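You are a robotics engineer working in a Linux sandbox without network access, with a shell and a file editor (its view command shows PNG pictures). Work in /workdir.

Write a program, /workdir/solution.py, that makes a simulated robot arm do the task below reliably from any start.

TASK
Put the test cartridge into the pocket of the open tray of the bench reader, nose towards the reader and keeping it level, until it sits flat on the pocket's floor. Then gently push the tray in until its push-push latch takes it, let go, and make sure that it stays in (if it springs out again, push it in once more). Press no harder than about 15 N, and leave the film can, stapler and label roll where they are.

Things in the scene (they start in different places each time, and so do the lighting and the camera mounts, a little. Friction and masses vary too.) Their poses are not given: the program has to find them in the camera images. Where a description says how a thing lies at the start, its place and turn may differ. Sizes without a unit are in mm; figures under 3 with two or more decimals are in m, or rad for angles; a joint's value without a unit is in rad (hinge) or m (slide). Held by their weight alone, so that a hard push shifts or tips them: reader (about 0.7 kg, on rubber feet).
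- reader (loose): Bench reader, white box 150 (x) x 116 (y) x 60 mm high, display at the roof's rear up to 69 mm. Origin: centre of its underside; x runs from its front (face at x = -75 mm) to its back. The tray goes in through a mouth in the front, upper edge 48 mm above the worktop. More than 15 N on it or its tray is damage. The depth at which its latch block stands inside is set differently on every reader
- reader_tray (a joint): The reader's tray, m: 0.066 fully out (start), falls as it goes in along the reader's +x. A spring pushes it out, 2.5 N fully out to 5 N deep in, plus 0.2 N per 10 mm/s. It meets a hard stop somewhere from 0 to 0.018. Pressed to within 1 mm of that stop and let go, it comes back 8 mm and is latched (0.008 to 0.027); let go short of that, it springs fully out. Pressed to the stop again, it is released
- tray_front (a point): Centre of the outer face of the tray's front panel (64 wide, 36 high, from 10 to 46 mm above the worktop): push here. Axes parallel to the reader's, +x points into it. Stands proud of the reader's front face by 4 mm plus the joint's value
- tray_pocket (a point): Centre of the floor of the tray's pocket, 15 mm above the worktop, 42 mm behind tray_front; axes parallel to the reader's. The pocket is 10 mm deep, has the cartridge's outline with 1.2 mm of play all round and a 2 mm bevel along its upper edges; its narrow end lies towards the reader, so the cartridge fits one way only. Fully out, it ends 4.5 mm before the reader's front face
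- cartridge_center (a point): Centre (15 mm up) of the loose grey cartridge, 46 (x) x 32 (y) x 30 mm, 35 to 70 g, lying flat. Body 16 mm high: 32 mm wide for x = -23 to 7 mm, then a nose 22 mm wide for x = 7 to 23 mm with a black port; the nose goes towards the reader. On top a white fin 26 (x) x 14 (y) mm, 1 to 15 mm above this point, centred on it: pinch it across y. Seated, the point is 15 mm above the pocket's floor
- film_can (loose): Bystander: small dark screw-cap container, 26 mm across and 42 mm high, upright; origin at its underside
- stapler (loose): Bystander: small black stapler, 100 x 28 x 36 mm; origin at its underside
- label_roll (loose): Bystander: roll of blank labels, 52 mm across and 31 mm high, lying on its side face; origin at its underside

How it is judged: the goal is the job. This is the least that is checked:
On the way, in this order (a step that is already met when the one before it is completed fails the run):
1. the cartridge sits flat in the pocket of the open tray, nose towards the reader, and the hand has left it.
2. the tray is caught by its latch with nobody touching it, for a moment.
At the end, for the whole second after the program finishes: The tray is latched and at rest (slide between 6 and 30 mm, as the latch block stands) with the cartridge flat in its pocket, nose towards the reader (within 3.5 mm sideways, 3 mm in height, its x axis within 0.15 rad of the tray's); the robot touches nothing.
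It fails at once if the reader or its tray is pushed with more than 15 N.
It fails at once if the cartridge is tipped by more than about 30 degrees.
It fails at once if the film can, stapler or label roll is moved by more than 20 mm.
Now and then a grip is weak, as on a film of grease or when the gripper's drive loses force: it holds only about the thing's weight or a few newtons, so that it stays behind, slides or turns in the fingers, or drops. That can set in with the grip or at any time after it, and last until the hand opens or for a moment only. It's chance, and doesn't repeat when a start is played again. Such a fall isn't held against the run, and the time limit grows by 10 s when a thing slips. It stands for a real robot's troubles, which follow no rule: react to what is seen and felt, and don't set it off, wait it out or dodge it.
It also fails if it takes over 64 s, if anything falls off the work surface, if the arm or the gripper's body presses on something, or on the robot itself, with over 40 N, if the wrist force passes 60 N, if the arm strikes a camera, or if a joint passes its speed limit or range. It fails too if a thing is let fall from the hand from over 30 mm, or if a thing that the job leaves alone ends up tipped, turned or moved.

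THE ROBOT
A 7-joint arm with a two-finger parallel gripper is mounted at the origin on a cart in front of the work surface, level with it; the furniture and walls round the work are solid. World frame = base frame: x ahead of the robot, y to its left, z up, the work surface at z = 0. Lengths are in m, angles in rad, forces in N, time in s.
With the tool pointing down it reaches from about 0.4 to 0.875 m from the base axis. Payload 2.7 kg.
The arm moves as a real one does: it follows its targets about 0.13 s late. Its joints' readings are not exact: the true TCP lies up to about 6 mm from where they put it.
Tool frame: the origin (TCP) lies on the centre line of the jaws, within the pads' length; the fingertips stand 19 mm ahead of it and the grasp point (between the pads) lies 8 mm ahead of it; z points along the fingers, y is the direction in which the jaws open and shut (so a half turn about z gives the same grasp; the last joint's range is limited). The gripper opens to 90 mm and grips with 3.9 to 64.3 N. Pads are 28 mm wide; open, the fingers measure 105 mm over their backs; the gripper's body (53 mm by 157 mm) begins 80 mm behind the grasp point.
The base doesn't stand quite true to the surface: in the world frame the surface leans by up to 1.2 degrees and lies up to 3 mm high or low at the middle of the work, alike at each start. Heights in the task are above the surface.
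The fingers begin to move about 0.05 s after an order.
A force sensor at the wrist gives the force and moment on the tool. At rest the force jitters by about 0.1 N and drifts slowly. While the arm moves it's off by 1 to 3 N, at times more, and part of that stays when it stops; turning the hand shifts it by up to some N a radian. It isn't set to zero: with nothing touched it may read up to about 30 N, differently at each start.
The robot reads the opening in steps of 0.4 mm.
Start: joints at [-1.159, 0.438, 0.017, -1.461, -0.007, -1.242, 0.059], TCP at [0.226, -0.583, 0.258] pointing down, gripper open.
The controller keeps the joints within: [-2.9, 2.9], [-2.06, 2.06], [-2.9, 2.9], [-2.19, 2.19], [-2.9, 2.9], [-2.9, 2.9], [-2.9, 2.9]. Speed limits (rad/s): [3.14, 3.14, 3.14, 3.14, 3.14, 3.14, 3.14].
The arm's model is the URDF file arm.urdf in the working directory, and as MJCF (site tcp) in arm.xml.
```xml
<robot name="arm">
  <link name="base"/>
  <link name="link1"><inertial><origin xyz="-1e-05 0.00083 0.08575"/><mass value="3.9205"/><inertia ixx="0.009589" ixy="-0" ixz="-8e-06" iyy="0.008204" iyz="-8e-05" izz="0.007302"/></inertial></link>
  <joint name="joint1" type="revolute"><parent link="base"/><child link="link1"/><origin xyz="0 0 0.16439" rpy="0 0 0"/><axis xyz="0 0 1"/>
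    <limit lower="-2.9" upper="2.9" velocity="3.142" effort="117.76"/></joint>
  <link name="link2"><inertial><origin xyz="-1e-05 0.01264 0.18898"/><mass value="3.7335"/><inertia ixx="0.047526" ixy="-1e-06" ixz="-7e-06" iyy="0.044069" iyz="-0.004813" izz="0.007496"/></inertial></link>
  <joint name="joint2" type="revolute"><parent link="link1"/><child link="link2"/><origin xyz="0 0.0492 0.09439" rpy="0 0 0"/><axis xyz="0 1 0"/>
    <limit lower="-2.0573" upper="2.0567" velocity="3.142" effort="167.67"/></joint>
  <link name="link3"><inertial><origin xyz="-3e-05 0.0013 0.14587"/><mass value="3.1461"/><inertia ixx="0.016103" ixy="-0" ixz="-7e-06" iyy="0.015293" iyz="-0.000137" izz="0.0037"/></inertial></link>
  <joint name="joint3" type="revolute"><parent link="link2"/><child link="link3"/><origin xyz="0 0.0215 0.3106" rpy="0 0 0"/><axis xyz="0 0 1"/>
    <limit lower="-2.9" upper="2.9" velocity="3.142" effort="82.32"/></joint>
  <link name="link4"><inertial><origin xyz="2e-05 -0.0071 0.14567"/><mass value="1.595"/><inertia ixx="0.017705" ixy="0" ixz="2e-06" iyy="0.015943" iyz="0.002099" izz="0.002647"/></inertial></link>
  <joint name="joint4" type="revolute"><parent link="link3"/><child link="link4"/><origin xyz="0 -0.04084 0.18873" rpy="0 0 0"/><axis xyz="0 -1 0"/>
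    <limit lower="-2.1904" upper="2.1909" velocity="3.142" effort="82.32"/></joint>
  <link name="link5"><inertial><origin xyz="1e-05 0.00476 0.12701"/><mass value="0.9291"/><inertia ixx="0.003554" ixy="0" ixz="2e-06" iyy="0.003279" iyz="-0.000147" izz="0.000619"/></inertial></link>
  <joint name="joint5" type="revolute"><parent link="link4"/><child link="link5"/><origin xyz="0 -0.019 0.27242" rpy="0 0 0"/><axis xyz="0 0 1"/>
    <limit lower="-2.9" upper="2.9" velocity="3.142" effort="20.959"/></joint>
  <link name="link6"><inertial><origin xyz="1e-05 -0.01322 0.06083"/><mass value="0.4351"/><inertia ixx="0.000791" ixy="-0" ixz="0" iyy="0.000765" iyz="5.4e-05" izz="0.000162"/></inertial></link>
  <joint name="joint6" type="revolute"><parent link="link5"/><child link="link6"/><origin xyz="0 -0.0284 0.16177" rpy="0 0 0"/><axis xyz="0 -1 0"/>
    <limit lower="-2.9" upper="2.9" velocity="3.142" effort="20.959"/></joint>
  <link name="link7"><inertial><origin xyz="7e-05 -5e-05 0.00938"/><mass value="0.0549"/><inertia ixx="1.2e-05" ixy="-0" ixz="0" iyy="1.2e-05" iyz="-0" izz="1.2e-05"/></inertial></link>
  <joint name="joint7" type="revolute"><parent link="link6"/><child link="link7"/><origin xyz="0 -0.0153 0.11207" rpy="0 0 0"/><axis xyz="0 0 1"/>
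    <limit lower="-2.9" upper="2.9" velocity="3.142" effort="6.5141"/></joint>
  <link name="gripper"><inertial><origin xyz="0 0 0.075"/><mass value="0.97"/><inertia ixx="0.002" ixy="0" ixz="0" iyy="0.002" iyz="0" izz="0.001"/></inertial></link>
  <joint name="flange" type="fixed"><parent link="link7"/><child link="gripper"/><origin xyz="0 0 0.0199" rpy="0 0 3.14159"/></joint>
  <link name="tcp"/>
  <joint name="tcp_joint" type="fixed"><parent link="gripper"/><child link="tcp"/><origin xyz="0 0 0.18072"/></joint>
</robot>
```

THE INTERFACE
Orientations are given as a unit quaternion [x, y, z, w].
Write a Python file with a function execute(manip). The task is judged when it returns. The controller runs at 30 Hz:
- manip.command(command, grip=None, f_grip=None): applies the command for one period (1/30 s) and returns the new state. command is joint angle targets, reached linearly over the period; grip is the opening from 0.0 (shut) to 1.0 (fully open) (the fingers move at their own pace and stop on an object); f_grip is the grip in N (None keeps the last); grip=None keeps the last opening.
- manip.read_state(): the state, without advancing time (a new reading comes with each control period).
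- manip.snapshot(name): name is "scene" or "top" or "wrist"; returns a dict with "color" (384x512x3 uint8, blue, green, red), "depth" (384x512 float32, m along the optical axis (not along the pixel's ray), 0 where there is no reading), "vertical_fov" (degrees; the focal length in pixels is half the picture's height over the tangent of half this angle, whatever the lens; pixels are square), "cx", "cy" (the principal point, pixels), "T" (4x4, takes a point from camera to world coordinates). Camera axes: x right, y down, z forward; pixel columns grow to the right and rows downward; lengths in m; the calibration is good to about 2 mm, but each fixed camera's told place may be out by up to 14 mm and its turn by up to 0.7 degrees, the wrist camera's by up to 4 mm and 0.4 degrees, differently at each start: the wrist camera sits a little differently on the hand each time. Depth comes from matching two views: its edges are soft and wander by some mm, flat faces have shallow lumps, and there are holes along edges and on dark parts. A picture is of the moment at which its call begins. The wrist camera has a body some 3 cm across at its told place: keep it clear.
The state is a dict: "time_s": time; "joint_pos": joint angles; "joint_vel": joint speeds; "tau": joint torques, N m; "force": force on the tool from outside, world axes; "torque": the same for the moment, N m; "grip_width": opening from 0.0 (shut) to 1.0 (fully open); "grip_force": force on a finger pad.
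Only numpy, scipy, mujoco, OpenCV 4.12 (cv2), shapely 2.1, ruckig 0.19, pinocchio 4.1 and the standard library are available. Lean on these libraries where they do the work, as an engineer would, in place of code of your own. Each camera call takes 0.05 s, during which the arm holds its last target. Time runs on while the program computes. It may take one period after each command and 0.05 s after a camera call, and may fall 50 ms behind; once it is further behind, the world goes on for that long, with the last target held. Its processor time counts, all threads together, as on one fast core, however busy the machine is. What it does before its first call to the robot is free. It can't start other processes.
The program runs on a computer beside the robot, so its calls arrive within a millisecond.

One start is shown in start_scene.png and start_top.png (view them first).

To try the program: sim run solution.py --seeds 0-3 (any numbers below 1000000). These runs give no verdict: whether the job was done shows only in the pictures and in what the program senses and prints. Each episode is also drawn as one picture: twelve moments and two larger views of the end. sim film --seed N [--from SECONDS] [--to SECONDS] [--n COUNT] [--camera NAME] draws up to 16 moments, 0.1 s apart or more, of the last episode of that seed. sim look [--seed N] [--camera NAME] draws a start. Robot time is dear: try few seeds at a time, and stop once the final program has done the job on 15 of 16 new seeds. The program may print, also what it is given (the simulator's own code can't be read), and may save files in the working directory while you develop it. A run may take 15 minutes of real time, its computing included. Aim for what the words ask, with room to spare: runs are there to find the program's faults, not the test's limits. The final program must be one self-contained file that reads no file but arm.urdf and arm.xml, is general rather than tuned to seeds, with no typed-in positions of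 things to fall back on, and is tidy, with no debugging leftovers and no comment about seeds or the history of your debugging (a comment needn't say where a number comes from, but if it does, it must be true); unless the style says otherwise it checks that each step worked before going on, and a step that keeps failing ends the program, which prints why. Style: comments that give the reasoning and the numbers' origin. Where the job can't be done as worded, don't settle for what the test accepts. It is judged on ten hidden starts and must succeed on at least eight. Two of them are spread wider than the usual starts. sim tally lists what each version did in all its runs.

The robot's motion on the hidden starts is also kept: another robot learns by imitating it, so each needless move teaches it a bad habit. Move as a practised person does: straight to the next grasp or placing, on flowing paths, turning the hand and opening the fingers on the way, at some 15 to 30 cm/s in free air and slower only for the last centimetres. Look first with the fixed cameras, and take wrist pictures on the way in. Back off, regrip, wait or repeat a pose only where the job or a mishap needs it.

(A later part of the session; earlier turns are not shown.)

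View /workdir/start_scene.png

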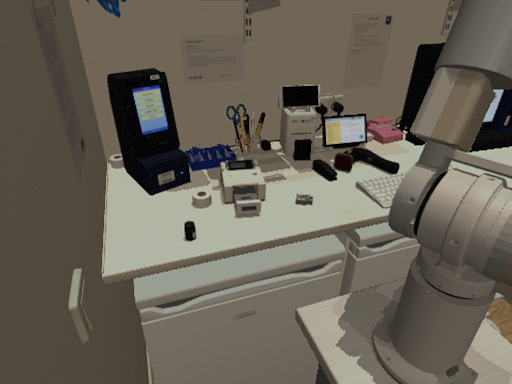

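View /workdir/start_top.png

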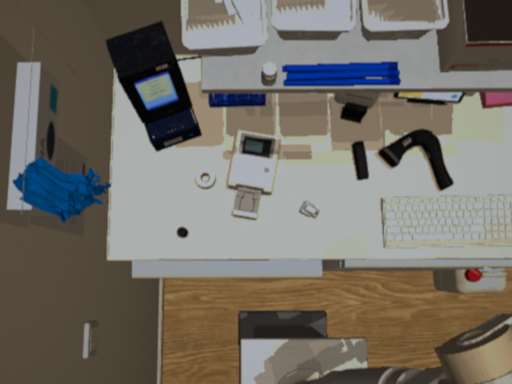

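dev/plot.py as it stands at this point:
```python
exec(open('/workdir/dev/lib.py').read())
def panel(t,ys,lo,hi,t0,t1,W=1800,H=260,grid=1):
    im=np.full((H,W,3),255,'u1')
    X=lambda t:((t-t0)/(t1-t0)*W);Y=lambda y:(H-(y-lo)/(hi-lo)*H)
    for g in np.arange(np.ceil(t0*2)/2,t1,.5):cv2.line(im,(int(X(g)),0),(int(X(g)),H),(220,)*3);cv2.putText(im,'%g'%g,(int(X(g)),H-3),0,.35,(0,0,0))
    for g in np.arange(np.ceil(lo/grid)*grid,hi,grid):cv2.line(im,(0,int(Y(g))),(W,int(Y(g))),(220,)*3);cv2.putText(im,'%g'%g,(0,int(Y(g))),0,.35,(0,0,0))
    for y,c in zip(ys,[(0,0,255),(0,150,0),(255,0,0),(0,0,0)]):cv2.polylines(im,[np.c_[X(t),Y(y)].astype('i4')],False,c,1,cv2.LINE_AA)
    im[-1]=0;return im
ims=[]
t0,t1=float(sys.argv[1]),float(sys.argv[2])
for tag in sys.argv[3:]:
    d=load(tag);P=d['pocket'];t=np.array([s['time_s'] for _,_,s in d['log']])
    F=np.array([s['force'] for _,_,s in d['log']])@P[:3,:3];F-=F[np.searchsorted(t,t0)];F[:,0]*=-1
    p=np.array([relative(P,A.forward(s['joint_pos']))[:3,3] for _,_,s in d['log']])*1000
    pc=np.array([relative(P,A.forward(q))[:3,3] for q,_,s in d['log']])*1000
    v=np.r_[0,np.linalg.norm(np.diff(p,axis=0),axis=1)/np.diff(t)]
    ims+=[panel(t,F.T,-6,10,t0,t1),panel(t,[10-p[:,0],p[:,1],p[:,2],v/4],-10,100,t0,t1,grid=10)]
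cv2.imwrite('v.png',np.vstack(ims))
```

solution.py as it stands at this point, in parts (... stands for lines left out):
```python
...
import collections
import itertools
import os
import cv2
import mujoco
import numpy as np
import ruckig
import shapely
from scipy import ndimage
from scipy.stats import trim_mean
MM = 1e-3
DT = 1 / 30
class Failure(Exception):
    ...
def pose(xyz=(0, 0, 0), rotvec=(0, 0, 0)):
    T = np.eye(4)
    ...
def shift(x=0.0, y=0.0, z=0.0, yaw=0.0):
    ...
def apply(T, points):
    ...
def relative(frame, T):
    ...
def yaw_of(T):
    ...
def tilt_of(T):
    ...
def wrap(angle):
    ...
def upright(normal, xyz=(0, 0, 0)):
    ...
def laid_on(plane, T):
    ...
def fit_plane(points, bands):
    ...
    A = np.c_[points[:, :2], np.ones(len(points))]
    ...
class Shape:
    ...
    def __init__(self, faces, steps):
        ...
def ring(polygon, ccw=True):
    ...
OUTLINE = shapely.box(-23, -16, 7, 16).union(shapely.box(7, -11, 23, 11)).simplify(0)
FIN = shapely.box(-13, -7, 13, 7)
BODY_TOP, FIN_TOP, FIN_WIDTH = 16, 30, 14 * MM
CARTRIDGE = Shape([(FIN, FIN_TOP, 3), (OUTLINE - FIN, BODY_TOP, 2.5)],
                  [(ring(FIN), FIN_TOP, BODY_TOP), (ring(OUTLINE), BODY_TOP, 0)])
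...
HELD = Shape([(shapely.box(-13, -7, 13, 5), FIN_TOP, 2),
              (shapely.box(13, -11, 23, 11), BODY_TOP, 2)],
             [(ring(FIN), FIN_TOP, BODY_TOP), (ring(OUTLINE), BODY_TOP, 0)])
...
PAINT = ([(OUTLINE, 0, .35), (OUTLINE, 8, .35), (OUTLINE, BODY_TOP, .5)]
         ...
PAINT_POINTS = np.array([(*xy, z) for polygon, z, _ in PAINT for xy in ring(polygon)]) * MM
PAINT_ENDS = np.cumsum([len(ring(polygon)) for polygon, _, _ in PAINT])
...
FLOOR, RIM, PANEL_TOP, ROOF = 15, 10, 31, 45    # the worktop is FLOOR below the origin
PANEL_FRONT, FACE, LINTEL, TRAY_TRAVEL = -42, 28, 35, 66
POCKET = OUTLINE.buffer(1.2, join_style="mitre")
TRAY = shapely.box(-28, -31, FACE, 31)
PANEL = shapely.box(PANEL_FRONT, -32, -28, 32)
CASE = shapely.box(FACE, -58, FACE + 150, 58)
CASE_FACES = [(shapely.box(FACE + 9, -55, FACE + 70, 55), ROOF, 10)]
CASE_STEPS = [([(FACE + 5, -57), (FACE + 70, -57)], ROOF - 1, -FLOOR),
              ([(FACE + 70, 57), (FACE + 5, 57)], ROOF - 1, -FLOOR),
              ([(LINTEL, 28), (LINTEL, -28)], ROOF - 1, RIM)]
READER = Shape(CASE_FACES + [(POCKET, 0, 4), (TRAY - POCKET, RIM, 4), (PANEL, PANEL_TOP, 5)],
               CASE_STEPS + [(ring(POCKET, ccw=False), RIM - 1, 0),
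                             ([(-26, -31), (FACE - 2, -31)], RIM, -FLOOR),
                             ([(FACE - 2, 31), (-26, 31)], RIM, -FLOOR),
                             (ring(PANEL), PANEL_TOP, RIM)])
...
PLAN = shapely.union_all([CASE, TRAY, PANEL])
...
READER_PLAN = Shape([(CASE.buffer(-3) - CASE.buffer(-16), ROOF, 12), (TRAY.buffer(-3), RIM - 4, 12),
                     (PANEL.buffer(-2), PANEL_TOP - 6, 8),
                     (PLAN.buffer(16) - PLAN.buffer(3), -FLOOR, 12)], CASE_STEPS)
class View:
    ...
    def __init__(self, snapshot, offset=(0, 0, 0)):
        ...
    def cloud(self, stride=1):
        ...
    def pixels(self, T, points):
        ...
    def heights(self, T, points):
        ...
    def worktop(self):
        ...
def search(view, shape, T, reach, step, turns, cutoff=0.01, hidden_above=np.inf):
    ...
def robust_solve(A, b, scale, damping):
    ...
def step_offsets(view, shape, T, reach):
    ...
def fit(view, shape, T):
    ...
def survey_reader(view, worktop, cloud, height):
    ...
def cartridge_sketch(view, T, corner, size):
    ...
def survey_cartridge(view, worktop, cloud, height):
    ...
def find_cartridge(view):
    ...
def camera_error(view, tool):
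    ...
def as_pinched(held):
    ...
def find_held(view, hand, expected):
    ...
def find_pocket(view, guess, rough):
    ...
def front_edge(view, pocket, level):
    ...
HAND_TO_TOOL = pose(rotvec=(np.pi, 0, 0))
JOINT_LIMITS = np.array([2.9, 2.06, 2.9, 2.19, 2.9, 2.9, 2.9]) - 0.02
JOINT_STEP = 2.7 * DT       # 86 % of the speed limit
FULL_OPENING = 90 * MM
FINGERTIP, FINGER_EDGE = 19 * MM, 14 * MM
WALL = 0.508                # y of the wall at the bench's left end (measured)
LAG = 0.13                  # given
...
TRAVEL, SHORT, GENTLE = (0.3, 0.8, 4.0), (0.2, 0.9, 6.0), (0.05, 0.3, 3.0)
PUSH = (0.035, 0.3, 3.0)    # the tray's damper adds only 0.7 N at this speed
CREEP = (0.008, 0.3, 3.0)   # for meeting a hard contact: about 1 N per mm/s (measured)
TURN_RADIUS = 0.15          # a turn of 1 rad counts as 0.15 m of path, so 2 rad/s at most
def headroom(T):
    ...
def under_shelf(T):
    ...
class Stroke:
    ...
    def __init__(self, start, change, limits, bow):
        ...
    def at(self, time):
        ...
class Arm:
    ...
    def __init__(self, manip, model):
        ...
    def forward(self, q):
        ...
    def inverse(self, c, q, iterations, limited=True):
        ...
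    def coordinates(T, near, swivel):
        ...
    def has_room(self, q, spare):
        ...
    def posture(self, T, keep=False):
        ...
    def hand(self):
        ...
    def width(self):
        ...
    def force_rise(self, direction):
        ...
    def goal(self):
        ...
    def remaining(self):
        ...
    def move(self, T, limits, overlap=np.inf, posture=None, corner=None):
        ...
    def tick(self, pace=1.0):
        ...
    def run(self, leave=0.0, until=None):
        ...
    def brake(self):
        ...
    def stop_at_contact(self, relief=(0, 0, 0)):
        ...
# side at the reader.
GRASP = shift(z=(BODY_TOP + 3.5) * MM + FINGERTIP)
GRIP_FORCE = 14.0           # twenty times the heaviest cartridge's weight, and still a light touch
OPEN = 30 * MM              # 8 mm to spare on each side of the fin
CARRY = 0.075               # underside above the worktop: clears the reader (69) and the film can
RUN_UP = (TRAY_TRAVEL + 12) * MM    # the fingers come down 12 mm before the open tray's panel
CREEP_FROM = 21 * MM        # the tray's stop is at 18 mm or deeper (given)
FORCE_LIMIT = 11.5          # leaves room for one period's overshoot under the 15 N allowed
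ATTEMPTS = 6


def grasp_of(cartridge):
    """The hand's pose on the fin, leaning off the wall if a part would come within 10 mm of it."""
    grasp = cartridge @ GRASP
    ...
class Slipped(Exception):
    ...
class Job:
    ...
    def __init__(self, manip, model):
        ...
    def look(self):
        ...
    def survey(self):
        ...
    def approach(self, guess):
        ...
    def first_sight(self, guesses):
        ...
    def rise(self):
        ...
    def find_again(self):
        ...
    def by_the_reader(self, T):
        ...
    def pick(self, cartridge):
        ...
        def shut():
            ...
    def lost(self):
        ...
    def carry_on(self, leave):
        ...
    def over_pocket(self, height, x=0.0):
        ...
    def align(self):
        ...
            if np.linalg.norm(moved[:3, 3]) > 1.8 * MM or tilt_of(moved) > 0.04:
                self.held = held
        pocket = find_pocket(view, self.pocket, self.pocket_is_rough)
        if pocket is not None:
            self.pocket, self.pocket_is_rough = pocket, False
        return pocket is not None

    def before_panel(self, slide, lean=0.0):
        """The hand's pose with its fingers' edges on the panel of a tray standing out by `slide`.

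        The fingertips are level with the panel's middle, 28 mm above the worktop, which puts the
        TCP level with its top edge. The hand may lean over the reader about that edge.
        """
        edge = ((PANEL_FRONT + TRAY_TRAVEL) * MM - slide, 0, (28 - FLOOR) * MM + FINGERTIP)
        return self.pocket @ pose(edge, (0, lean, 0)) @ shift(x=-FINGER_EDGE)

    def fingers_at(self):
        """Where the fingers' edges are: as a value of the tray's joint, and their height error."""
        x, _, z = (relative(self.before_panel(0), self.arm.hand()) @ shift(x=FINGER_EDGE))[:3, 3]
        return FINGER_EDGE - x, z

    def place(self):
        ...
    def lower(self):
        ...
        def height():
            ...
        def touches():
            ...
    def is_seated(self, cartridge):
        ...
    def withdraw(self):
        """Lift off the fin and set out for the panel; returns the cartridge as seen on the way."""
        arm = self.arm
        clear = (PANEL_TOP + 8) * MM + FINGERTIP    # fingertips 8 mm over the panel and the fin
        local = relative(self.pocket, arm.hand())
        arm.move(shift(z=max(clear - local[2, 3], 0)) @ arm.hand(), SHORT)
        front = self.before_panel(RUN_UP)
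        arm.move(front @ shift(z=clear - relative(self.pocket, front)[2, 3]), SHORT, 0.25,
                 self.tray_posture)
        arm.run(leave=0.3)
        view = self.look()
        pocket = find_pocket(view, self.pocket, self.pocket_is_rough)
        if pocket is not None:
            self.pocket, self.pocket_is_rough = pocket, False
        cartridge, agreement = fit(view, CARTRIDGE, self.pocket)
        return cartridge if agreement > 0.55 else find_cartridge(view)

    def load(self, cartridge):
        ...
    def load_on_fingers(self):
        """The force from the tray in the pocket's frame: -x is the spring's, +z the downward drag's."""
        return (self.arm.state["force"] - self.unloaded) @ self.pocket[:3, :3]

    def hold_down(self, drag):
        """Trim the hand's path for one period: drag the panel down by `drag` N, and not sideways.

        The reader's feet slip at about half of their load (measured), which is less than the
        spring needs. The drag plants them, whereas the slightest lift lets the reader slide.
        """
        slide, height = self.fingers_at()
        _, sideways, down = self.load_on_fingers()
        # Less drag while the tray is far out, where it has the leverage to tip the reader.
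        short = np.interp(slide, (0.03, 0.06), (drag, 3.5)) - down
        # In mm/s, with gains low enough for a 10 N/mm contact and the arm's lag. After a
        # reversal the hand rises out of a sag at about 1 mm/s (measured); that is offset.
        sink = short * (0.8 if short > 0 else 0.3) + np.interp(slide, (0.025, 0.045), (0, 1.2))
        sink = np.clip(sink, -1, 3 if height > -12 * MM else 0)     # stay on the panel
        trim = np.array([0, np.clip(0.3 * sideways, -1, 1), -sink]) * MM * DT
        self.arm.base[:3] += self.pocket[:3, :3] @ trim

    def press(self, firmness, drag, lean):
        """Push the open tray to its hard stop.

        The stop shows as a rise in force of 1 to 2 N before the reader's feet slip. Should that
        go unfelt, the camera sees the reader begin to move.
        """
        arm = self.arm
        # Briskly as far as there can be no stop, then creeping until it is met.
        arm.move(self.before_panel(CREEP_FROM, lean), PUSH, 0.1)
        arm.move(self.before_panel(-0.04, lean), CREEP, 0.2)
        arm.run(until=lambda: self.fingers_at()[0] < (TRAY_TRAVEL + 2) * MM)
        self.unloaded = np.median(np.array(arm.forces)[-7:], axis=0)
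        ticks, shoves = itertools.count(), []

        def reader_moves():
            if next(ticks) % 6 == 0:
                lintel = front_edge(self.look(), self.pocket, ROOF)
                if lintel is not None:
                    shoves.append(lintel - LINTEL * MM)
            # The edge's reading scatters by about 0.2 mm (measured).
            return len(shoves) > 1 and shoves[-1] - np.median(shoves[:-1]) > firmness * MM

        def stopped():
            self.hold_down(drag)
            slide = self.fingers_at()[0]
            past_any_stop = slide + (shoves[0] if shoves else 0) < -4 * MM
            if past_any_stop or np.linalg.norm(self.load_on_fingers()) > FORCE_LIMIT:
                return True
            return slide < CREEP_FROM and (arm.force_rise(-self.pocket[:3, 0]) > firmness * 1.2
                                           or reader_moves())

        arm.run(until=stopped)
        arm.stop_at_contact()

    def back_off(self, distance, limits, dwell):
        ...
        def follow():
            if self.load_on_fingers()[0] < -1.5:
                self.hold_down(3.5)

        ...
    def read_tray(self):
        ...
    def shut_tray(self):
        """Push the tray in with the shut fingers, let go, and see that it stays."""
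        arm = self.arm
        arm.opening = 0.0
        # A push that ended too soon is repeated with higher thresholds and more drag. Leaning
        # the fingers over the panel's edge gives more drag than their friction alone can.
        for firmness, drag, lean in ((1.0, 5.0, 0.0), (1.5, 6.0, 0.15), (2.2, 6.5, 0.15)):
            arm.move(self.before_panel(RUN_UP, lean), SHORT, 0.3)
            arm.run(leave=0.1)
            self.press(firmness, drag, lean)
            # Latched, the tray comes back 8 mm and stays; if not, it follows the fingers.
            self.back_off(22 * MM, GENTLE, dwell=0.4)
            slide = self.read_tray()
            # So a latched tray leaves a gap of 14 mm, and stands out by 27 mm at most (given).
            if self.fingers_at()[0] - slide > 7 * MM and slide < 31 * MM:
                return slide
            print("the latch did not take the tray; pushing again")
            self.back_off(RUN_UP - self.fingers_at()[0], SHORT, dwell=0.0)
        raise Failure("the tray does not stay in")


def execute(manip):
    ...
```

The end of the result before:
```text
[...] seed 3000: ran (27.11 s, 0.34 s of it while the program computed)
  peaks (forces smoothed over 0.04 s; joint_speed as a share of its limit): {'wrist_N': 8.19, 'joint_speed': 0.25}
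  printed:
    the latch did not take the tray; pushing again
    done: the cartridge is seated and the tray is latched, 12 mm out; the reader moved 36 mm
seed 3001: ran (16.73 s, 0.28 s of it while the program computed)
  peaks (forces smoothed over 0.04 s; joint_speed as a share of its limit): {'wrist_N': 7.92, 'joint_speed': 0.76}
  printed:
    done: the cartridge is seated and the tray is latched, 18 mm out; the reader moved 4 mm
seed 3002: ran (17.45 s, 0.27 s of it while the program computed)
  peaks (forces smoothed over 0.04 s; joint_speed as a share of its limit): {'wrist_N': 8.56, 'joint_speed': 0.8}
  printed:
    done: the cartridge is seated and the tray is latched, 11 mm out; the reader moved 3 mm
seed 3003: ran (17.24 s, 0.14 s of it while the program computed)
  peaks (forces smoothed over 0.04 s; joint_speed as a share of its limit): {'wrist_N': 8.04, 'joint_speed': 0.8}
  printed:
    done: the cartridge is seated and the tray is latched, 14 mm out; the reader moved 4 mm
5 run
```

```bash
cd /workdir; cat solution.py dev/wrap.py > devrun.py; sim run devrun.py --seeds 3000 | tee out.txt; python3 dev/plot.py 10 27 $(grep -o 'log [0-9]*' out.txt | cut -c5-); python3 -c "
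exec(open('dev/lib.py').read())
d=load('$(grep -o 'log [0-9]*' out.txt | cut -c5-)');P=d['pocket']
for i,(n,st,s) in enumerate(d['snaps']):
  if st['time_s']>9:
    h,v=wview(d,i);r=front_edge(v,P,ROOF);print(round(st['time_s'],2),d6(relative(P,h))[:3],r and round(r*1000-35,1))"
```

View /workdir/v.png

```text
seed 3000: ran (24.2 s, 0.4 s of it while the program computed)
  peaks (forces smoothed over 0.04 s; joint_speed as a share of its limit): {'wrist_N': 8.82, 'joint_speed': 0.24}
  printed:
    0.00-0.42 survey (array([0.7, 1. , 3.2]), [415.2, 195.6, 5.1, 40.0, -0.0, -0.9], [501.6, 21.4, 17.4, -9.8, -0.0, -0.9])
    0.42-4.47 approach [414.6, 185.1, -2.8, 39.0, -0.1, -0.8]
    4.47-5.57 pick ([-0.5, 0.0, -38.6, 0.0, 0.0, 0.0], 14.1)
    6.97-7.02 align ([-0.5, 0.0, -38.6, 0.0, 0.0, 0.0], [497.2, 16.8, 9.0, -8.7, -0.1, -0.8], True)
    7.55-7.60 align ([-0.5, 0.0, -38.6, 0.0, 0.0, 0.0], [497.5, 17.2, 8.9, -9.2, -0.1, -0.8], True)
    7.60-9.67 lower (np.True_, [0.0, -0.6, 0.1, -0.0, -0.0, 0.0])
    9.80-10.52 withdraw ([0.1, -0.5, 0.2, -0.5, 0.2, 0.1], [497.2, 16.8, 9.0, -9.1, -0.1, -0.8])
    10.95-14.15 press 12.4
    15.28-15.33 read_tray (np.float64(37.6), [502.7, 15.9, 9.0, -9.1, -0.1, -0.8])
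    the latch did not take the tray; pushing again
    16.33-21.63 press 0.1
    22.77-22.82 read_tray (np.float64(12.0), [506.8, 15.3, 9.0, -9.1, -0.1, -0.8])
    done: the cartridge is seated and the tray is latched, 12 mm out; the reader moved 10 mm
    log 8592922442
seed 3000 drawn, picture: /workdir/pics/film_47_3000.png
1 run
10.47 [-37.17  -0.27  58.18] -9.5
12.85 [-20.44   0.35  30.27] -7.9
13.1 [-18.53   0.31  30.05] -7.9
13.35 [-16.93   0.28  29.84] -8.0
13.6 [-15.33   0.28  29.66] -7.8
13.85 [-13.74   0.29  29.6 ] -7.9
14.1 [-12.16   0.31  29.4 ] -6.3
15.28 [-34.08   0.34  25.43] -4.0
18.33 [-14.79   0.75  32.92] -2.2
18.58 [-13.14   0.76  32.93] -2.3
18.83 [-11.56   0.77  32.92] -2.2
19.08 [-10.     0.78  32.87] -2.1
19.33 [-8.41  0.79 32.86] -2.0
19.58 [-6.9   0.79 32.85] -2.1
19.83 [-5.34  0.8  32.86] -2.0
20.08 [-3.78  0.81 32.86] -1.9
20.33 [-2.24  0.81 32.85] -2.1
20.58 [-0.68  0.82 32.85] -2.0
20.83 [ 0.96  0.84 32.85] -2.2
21.08 [ 2.37  0.84 32.85] -2.1
21.33 [ 3.89  0.85 32.85] -2.1
21.58 [ 5.88  0.99 32.86] -0.5
22.77 [-15.95   1.16  29.97] 0.0
```

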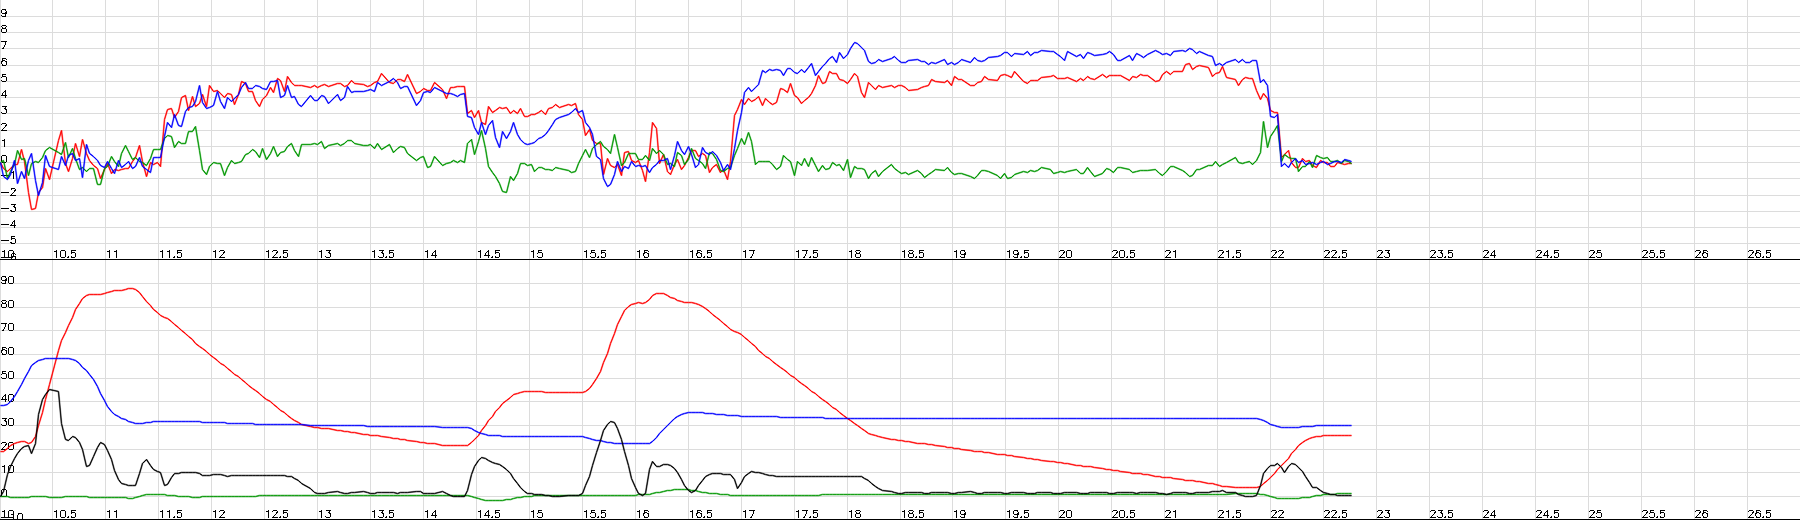

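```bash
cd /workdir; python3 - <<'E'
s=open('solution.py').read()
def rep(a,b):
    global s
    assert a in s,a
    s=s.replace(a,b)
rep("def before_panel(self, slide, lean=0.0):","def before_panel(self, slide):")
rep("The hand may lean over the reader about that edge.","The hand leans over the reader about that edge.")
rep("pose(edge, (0, lean, 0)) @ shift(x=-FINGER_EDGE)","pose(edge, (0, LEAN, 0)) @ shift(x=-FINGER_EDGE)")
rep("""        x, _, z = (relative(self.before_panel(0), self.arm.hand()) @ shift(x=FINGER_EDGE))[:3, 3]
        return FINGER_EDGE - x, z
""","""        now, home = (relative(self.pocket, hand @ shift(x=FINGER_EDGE))[:3, 3]
                     for hand in (self.arm.hand(), self.before_panel(0)))
        return home[0] - now[0], now[2] - home[2]
""")
rep("def press(self, firmness, drag, lean):","def press(self, firmness, drag):")
rep("CREEP_FROM, lean)","CREEP_FROM)");rep("-0.04, lean)","-0.04)");rep("RUN_UP, lean)","RUN_UP)");rep("self.press(firmness, drag, lean)","self.press(firmness, drag)")
rep("""more drag. Leaning
        # the fingers over the panel's edge gives more drag than their friction alone can.
        for firmness, drag, lean in ((1.0, 5.0, 0.0), (1.5, 6.0, 0.15), (2.2, 6.5, 0.15)):""","""more drag.
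        for firmness, drag in ((1.0, 6.0), (1.5, 7.0), (2.0, 7.5)):""")
rep("FORCE_LIMIT =","LEAN = 0.15                 # fingers slanting over the panel's edge bear down more than by friction\nFORCE_LIMIT =")
rep("arm.move(front @ shift(z=clear - relative(self.pocket, front)[2, 3]), SHORT, 0.25,","arm.move(shift(z=clear - relative(self.pocket, front)[2, 3]) @ front, SHORT, 0.25,")
rep("(drag, 3.5)","(drag, 4.0)");rep("self.hold_down(3.5)","self.hold_down(4.0)")
rep("slip at about half of their load (measured), which is less than the","slip at 0.45 to 0.6 of their load (measured), which is less than the")
open('solution.py','w').write(s)
E
cat solution.py dev/wrap.py > devrun.py; sim run devrun.py --seeds 3000,111,3002 | tee out.txt | grep -E "seed.*ran|peaks|withdraw|press|read_tray|done|stop|latch"; python3 dev/plot.py 9.5 19 $(grep -o 'log [0-9]*' out.txt | cut -c5-)
```

View /workdir/v.png

```text
seed 3000: ran (18.79 s, 0.29 s of it while the program computed)
  peaks (forces smoothed over 0.04 s; joint_speed as a share of its limit): {'wrist_N': 8.55, 'joint_speed': 0.22}
    9.71-10.43 withdraw ([0.2, -0.8, 0.2, 0.8, -0.1, 0.3], [497.3, 16.9, 8.9, -8.9, -0.1, -0.8])
    10.86-16.31 press -1.9
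    17.44-17.49 read_tray (np.float64(11.6), [504.2, 15.8, 8.9, -8.9, -0.1, -0.8])
    done: the cartridge is seated and the tray is latched, 12 mm out; the reader moved 7 mm
seed 111: ran (17.16 s, 0.34 s of it while the program computed)
  peaks (forces smoothed over 0.04 s; joint_speed as a share of its limit): {'wrist_N': 10.55, 'joint_speed': 0.21}
    10.73-11.45 withdraw ([0.3, -0.3, 0.2, 1.6, 0.1, 0.2], [519.2, -55.9, 8.0, 4.3, -0.3, -1.0])
    11.88-14.62 press 15.8
    15.75-15.80 read_tray (np.float64(25.0), [519.7, -55.9, 8.0, 4.3, -0.3, -1.0])
    done: the cartridge is seated and the tray is latched, 25 mm out; the reader moved 1 mm
seed 3002: ran (17.27 s, 0.13 s of it while the program computed)
  peaks (forces smoothed over 0.04 s; joint_speed as a share of its limit): {'wrist_N': 10.83, 'joint_speed': 0.83}
    8.48-9.20 withdraw ([0.0, 0.9, 0.2, -0.2, 0.5, 0.2], [460.2, 153.9, 11.0, -2.7, 0.0, -1.1])
    9.63-14.78 press 0.9
    15.92-15.97 read_tray (np.float64(11.4), [462.2, 153.8, 11.0, -2.7, 0.0, -1.1])
    done: the cartridge is seated and the tray is latched, 11 mm out; the reader moved 2 mm
```

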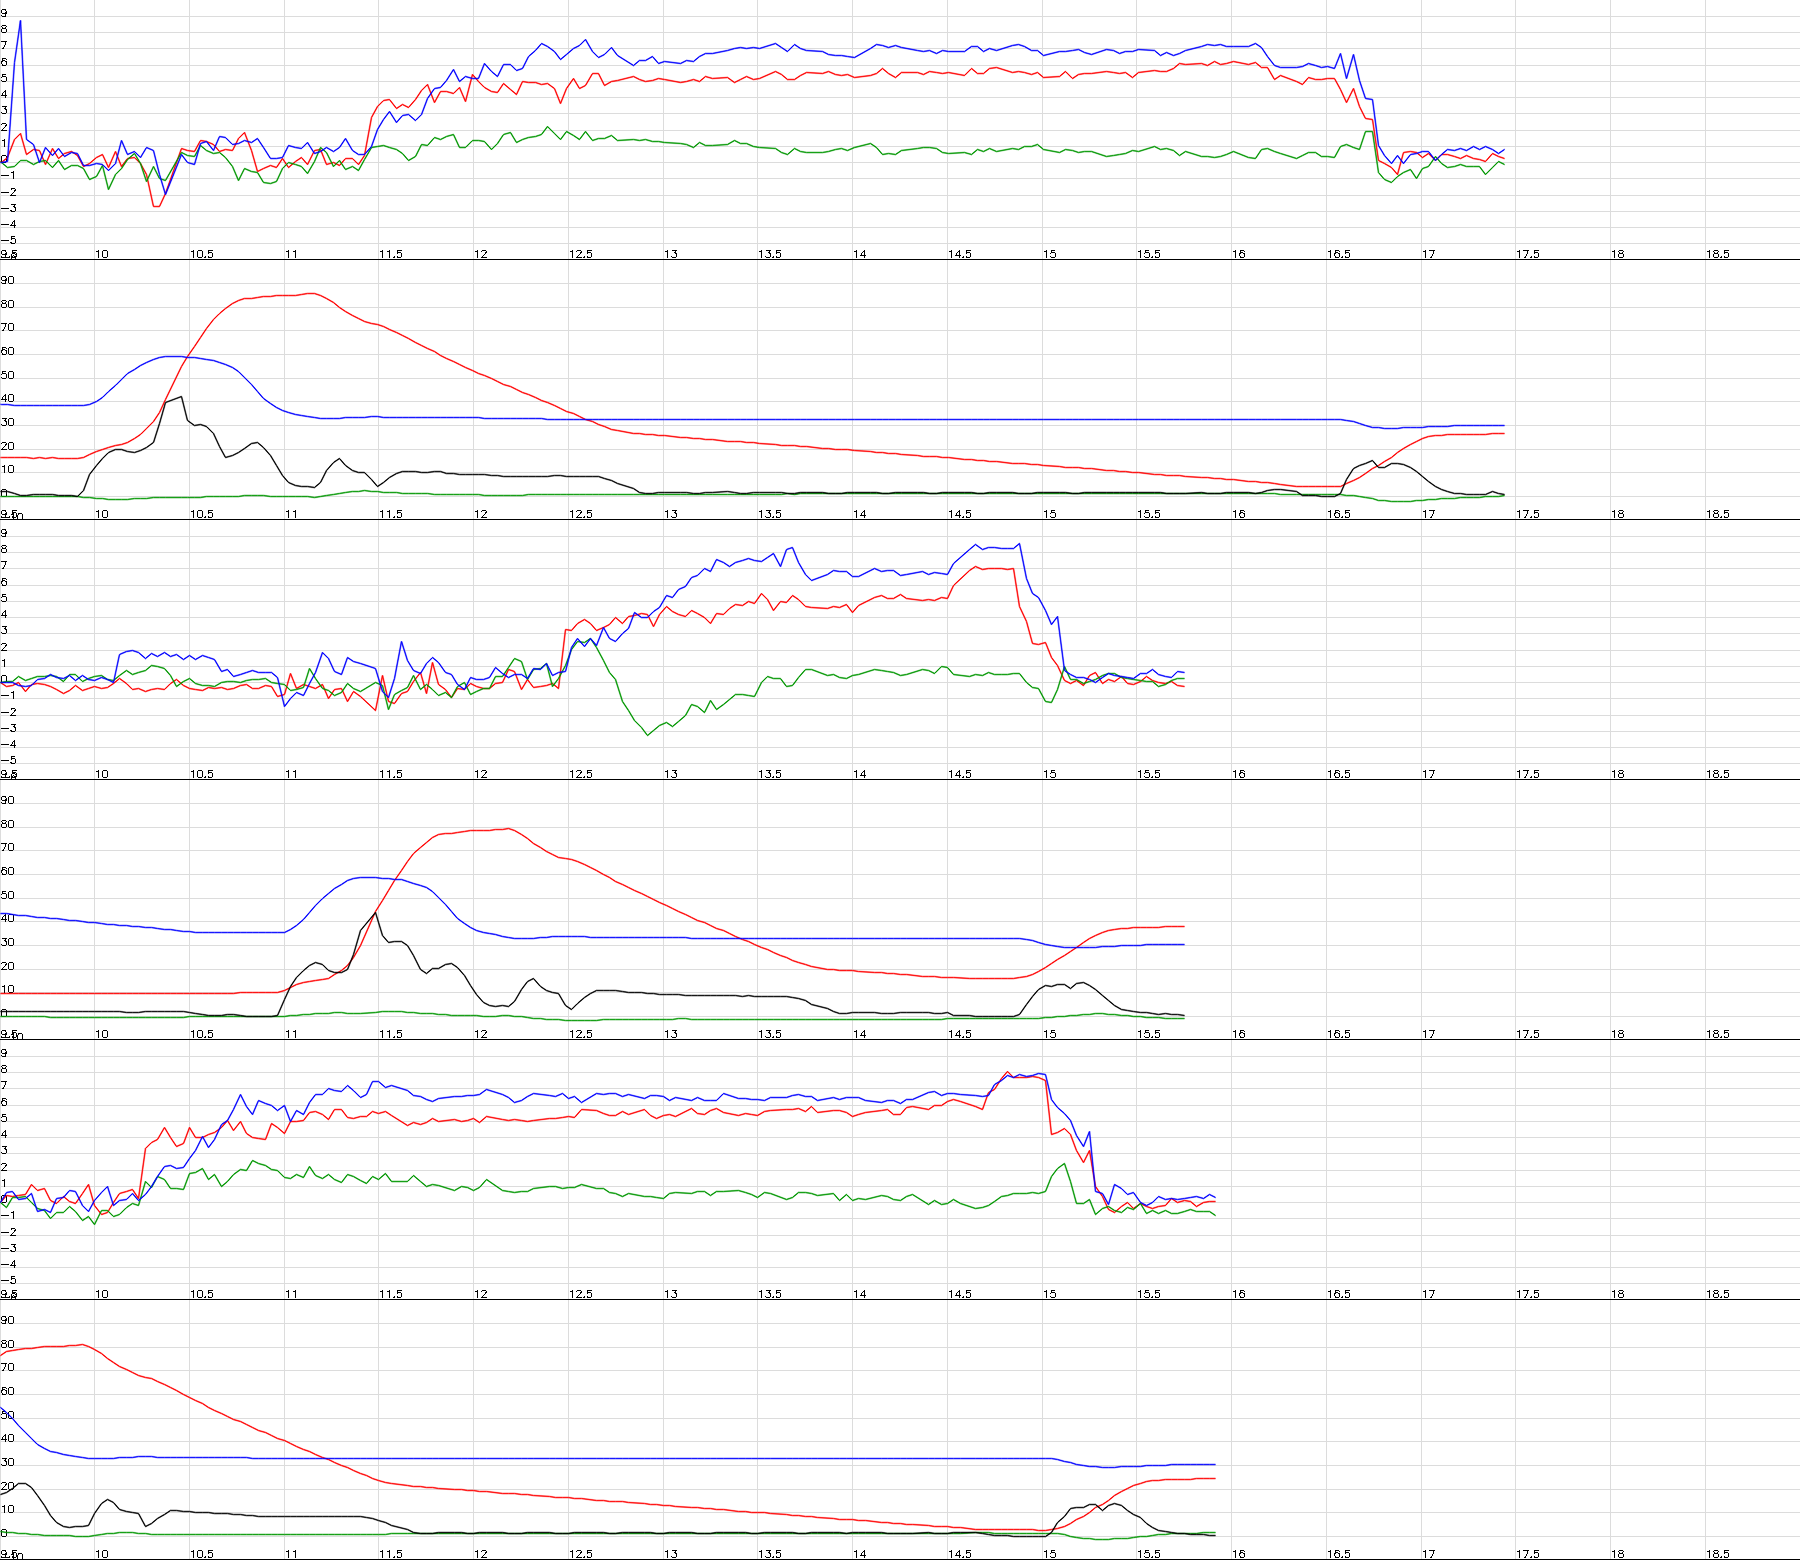

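```bash
cd /workdir; sed -i 's/slip at 0.45 to 0.6 of their load/slip at about half of their load/; s/a rise in force of 1 to 2 N/a rise in force of up to 2 N/' solution.py; sim run solution.py --seeds 4000-4003 | tee fin.txt | grep -v -e drawn -e printed;  sim run solution.py --seeds 4004-4007 | tee -a fin.txt | grep -v -e drawn -e printed
```

```text
seed 4000: ran (18.71 s, 0.53 s of it while the program computed)
  peaks (forces smoothed over 0.04 s; joint_speed as a share of its limit): {'wrist_N': 10.35, 'joint_speed': 0.52}
    done: the cartridge is seated and the tray is latched, 19 mm out; the reader moved 1 mm
seed 4001: ran (18.48 s, 0.32 s of it while the program computed)
  peaks (forces smoothed over 0.04 s; joint_speed as a share of its limit): {'wrist_N': 11.06, 'joint_speed': 0.62}
    done: the cartridge is seated and the tray is latched, 20 mm out; the reader moved 2 mm
seed 4002: ran (18.6 s, 0.55 s of it while the program computed)
  peaks (forces smoothed over 0.04 s; joint_speed as a share of its limit): {'wrist_N': 9.79, 'joint_speed': 0.18}
    done: the cartridge is seated and the tray is latched, 16 mm out; the reader moved 2 mm
seed 4003: ran (19.64 s, 0.72 s of it while the program computed)
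  peaks (forces smoothed over 0.04 s; joint_speed as a share of its limit): {'wrist_N': 10.65, 'joint_speed': 0.61}
    done: the cartridge is seated and the tray is latched, 14 mm out; the reader moved 3 mm
4 run
seed 4004: ran (15.22 s, 0.16 s of it while the program computed)
  peaks (forces smoothed over 0.04 s; joint_speed as a share of its limit): {'wrist_N': 10.62, 'joint_speed': 0.21}
    done: the cartridge is seated and the tray is latched, 24 mm out; the reader moved 1 mm
seed 4005: ran (16.04 s, 0.26 s of it while the program computed)
  peaks (forces smoothed over 0.04 s; joint_speed as a share of its limit): {'wrist_N': 10.87, 'joint_speed': 0.33}
    done: the cartridge is seated and the tray is latched, 19 mm out; the reader moved 1 mm
seed 4006: ran (16.35 s, 0.28 s of it while the program computed)
  peaks (forces smoothed over 0.04 s; joint_speed as a share of its limit): {'wrist_N': 8.22, 'joint_speed': 0.47}
    done: the cartridge is seated and the tray is latched, 22 mm out; the reader moved 7 mm
seed 4007: ran (17.27 s, 0.28 s of it while the program computed)
  peaks (forces smoothed over 0.04 s; joint_speed as a share of its limit): {'wrist_N': 9.46, 'joint_speed': 0.55}
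    done: the cartridge is seated and the tray is latched, 26 mm out; the reader moved 2 mm
4 run
```

```bash
cd /workdir && sim run solution.py --seeds 4008-4011 2>&1 | tee -a fin.txt
```

```text
seed 4008: ran (17.42 s, 0.62 s of it while the program computed)
  peaks (forces smoothed over 0.04 s; joint_speed as a share of its limit): {'wrist_N': 11.02, 'joint_speed': 0.79}
  printed:
    done: the cartridge is seated and the tray is latched, 14 mm out; the reader moved 2 mm
seed 4009: ran (19.26 s, 0.34 s of it while the program computed)
  peaks (forces smoothed over 0.04 s; joint_speed as a share of its limit): {'wrist_N': 10.97, 'joint_speed': 0.78}
  printed:
    done: the cartridge is seated and the tray is latched, 10 mm out; the reader moved 1 mm
seed 4010: ran (14.62 s, 0.41 s of it while the program computed)
  peaks (forces smoothed over 0.04 s; joint_speed as a share of its limit): {'wrist_N': 10.64, 'joint_speed': 0.21}
  printed:
    done: the cartridge is seated and the tray is latched, 25 mm out; the reader moved 1 mm
seed 4011: ran (15.87 s, 0.35 s of it while the program computed)
  peaks (forces smoothed over 0.04 s; joint_speed as a share of its limit): {'wrist_N': 10.46, 'joint_speed': 0.19}
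  printed:
    done: the cartridge is seated and the tray is latched, 22 mm out; the reader moved 1 mm
seed 4008 drawn, picture: /workdir/pics/film_62_4008.png
seed 4009 drawn, picture: /workdir/pics/film_62_4009.png
seed 4010 drawn, picture: /workdir/pics/film_62_4010.png
seed 4011 drawn, picture: /workdir/pics/film_62_4011.png
4 run
```

```bash
cd /workdir && sim run solution.py --seeds 4012-4015 2>&1 | tee -a fin.txt; sim tally | tail -40
```

View /workdir/pics/film_62_4008.png

```text
seed 4012: ran (19.12 s, 0.73 s of it while the program computed)
  peaks (forces smoothed over 0.04 s; joint_speed as a share of its limit): {'wrist_N': 10.96, 'joint_speed': 0.52}
  printed:
    done: the cartridge is seated and the tray is latched, 16 mm out; the reader moved 1 mm
seed 4013: ran (18.18 s, 0.47 s of it while the program computed)
  peaks (forces smoothed over 0.04 s; joint_speed as a share of its limit): {'wrist_N': 11.02, 'joint_speed': 0.29}
  printed:
    done: the cartridge is seated and the tray is latched, 10 mm out; the reader moved 2 mm
seed 4014: ran (18.91 s, 0.72 s of it while the program computed)
  peaks (forces smoothed over 0.04 s; joint_speed as a share of its limit): {'wrist_N': 10.42, 'joint_speed': 0.73}
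  printed:
    done: the cartridge is seated and the tray is latched, 16 mm out; the reader moved 2 mm
seed 4015: ran (20.48 s, 0.82 s of it while the program computed)
  peaks (forces smoothed over 0.04 s; joint_speed as a share of its limit): {'wrist_N': 9.13, 'joint_speed': 0.19}
  printed:
    done: the cartridge is seated and the tray is latched, 11 mm out; the reader moved 4 mm
seed 4012 drawn, picture: /workdir/pics/film_66_4012.png
seed 4013 drawn, picture: /workdir/pics/film_66_4013.png
seed 4014 drawn, picture: /workdir/pics/film_66_4014.png
seed 4015 drawn, picture: /workdir/pics/film_66_4015.png
4 run
versions 1-13: 30 runs
version 14, devinj114.py: 1 runs, on seeds 114; peak wrist force 10 N, highest fall 29 mm, largest shift of a thing to be left alone 0 mm
version 15, devinj114.py: 1 runs, on seeds 114; peak wrist force 2 N, highest fall 10 mm, largest shift of a thing to be left alone 0 mm
version 16, devinj114.py: 1 runs, on seeds 114; peak wrist force 2 N, highest fall 56 mm, largest shift of a thing to be left alone 0 mm
version 17, devinj129.py: 1 runs, on seeds 129; peak wrist force 11 N, highest fall 56 mm, largest shift of a thing to be left alone 0 mm
version 18, devinj114.py: 1 runs, on seeds 114; peak wrist force 18 N, highest fall 0 mm, largest shift of a thing to be left alone 0 mm
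version 19, devinj114.py: 1 runs, on seeds 114; peak wrist force 10 N, highest fall 0 mm, largest shift of a thing to be left alone 0 mm
version 20, solution.py: 4 runs, on seeds 2000-2003; peak wrist force 11 N, highest fall 0 mm, largest shift of a thing to be left alone 0 mm
version 21, devrun.py: 1 runs, on seeds 2002; peak wrist force 10 N, highest fall 0 mm, largest shift of a thing to be left alone 0 mm
version 22, solution.py: 5 runs, on seeds 2002,3000-3003; peak wrist force 10 N, highest fall 0 mm, largest shift of a thing to be left alone 0 mm
version 23, devrun.py: 1 runs, on seeds 3000; peak wrist force 9 N, highest fall 0 mm, largest shift of a thing to be left alone 0 mm
version 24, devrun.py: 3 runs, on seeds 111,3000,3002; peak wrist force 11 N, highest fall 0 mm, largest shift of a thing to be left alone 0 mm
version 25, solution.py as it stands: 16 runs, on seeds 4000-4015; peak wrist force 11 N, highest fall 0 mm, largest shift of a thing to be left alone 0 mm
```

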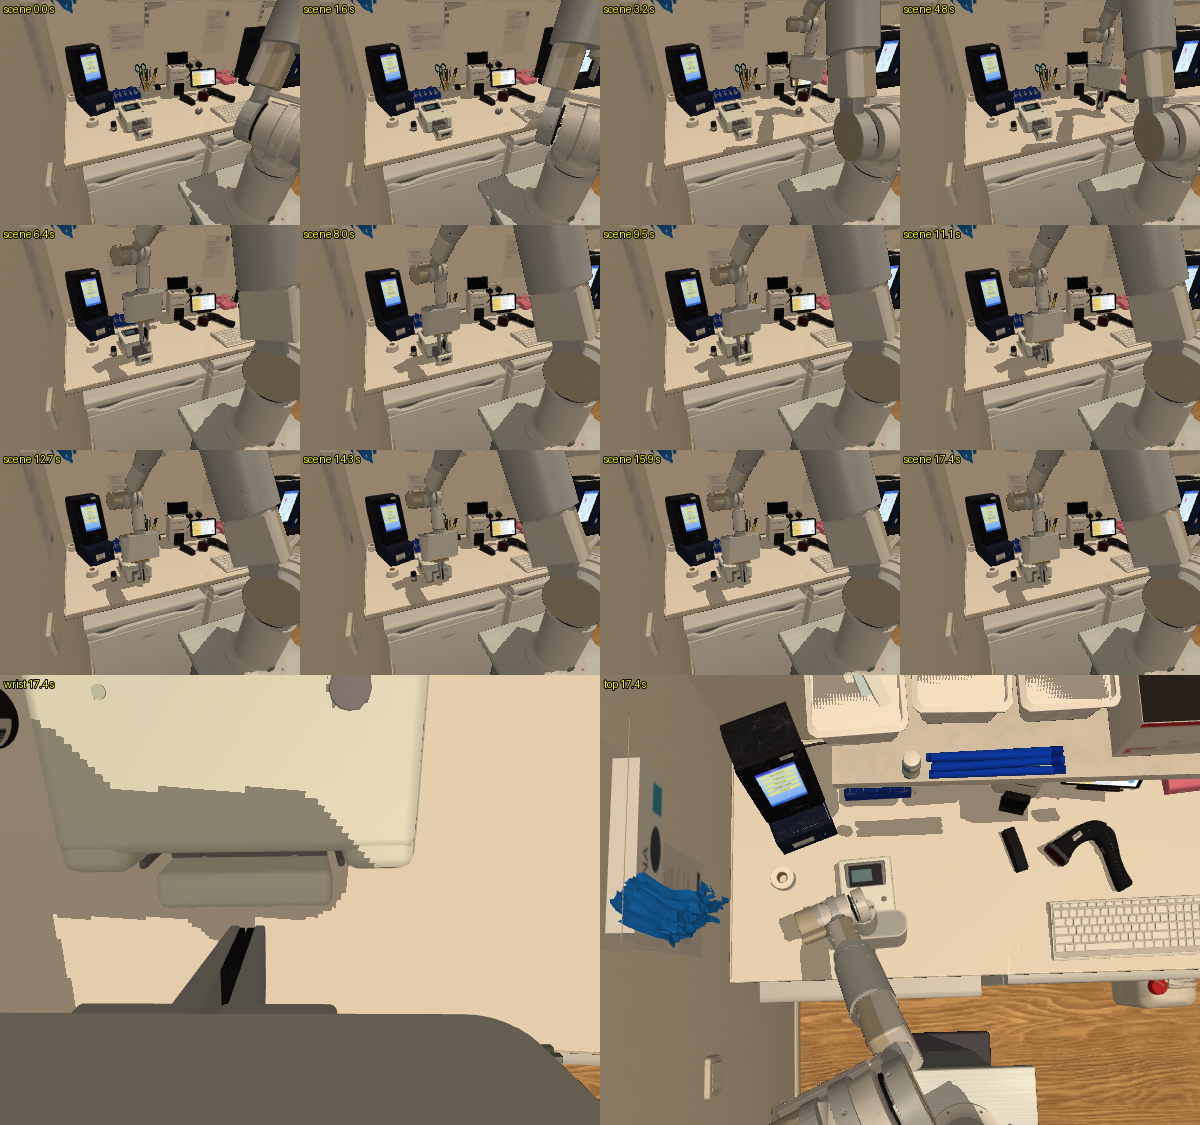

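```bash
cd /workdir && python3 -c "
import cv2,glob,numpy as np
t=[]
for s in range(4000,4016):
    f=sorted(glob.glob(f'pics/film_*_{s}.png'))[-1]
    im=cv2.imread(f)[675:,:600]
    im=cv2.resize(im,(360,270),interpolation=cv2.INTER_AREA)
    cv2.putText(im,str(s),(280,255),0,0.8,(0,255,255),2)
    t.append(im)
cv2.imwrite('v.png',np.vstack([np.hstack(t[i:i+4]) for i in range(0,16,4)]))
"; grep -nE "seed|debug|TODO|open\(|imwrite|np\.save" solution.py; grep -nE "^import|^from" solution.py; grep -c done: fin.txt
```

View /workdir/v.png

```text
12:import collections
13:import itertools
14:import os
16:import cv2
17:import mujoco
18:import numpy as np
19:import ruckig
20:import shapely
21:from scipy import ndimage
22:from scipy.stats import trim_mean
16
```

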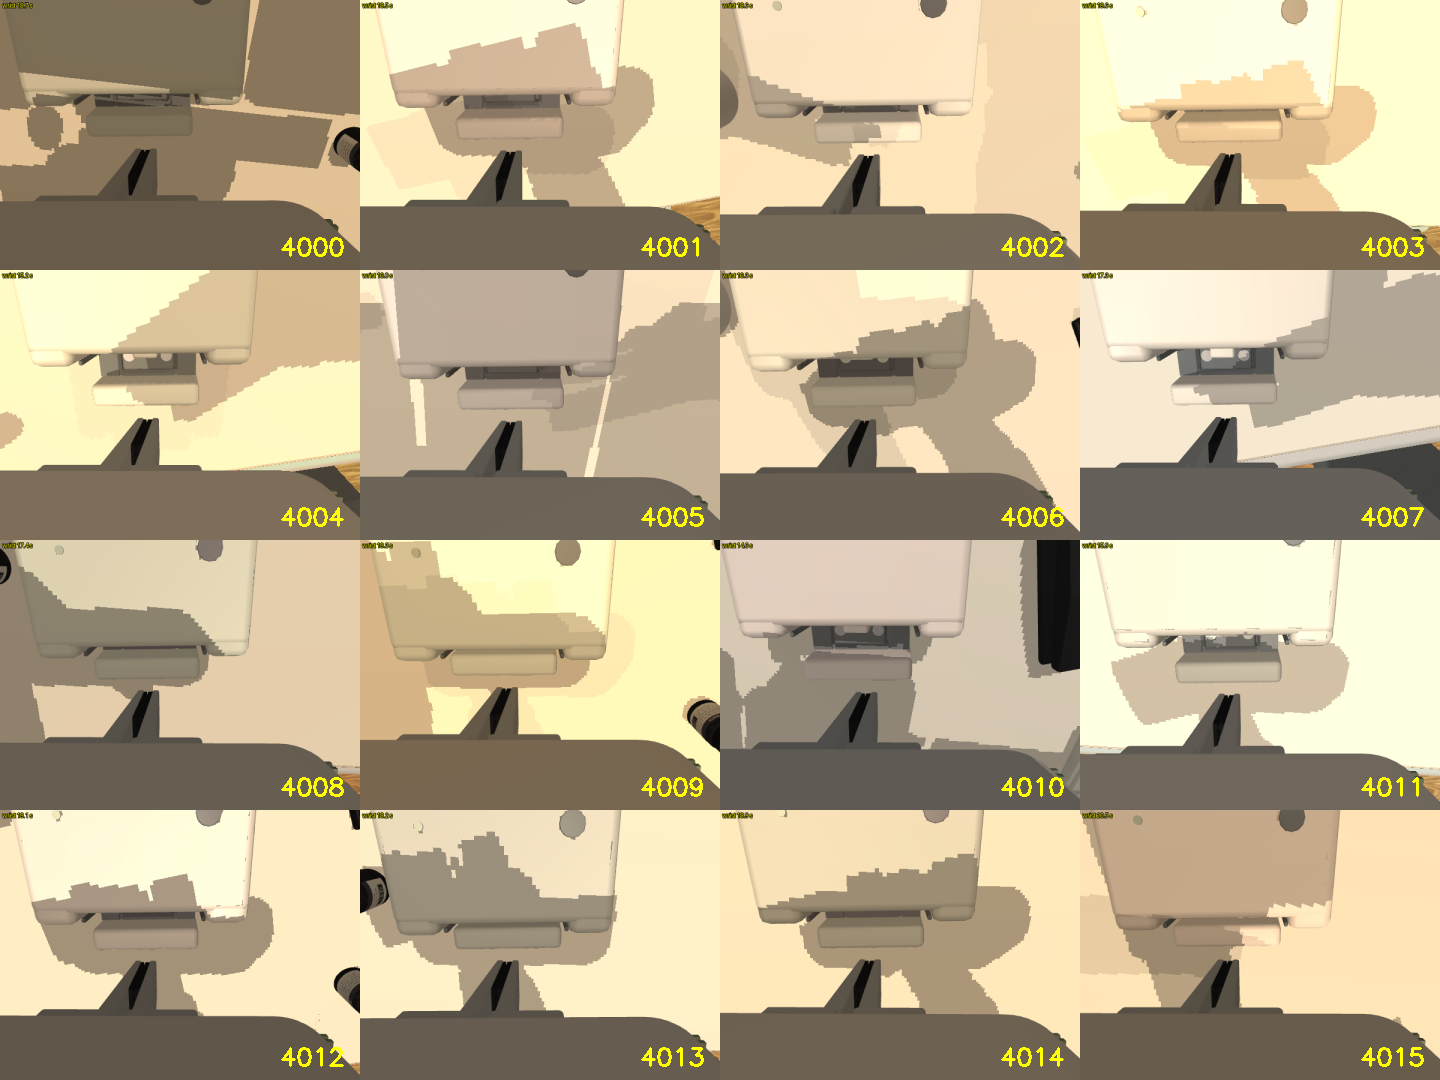

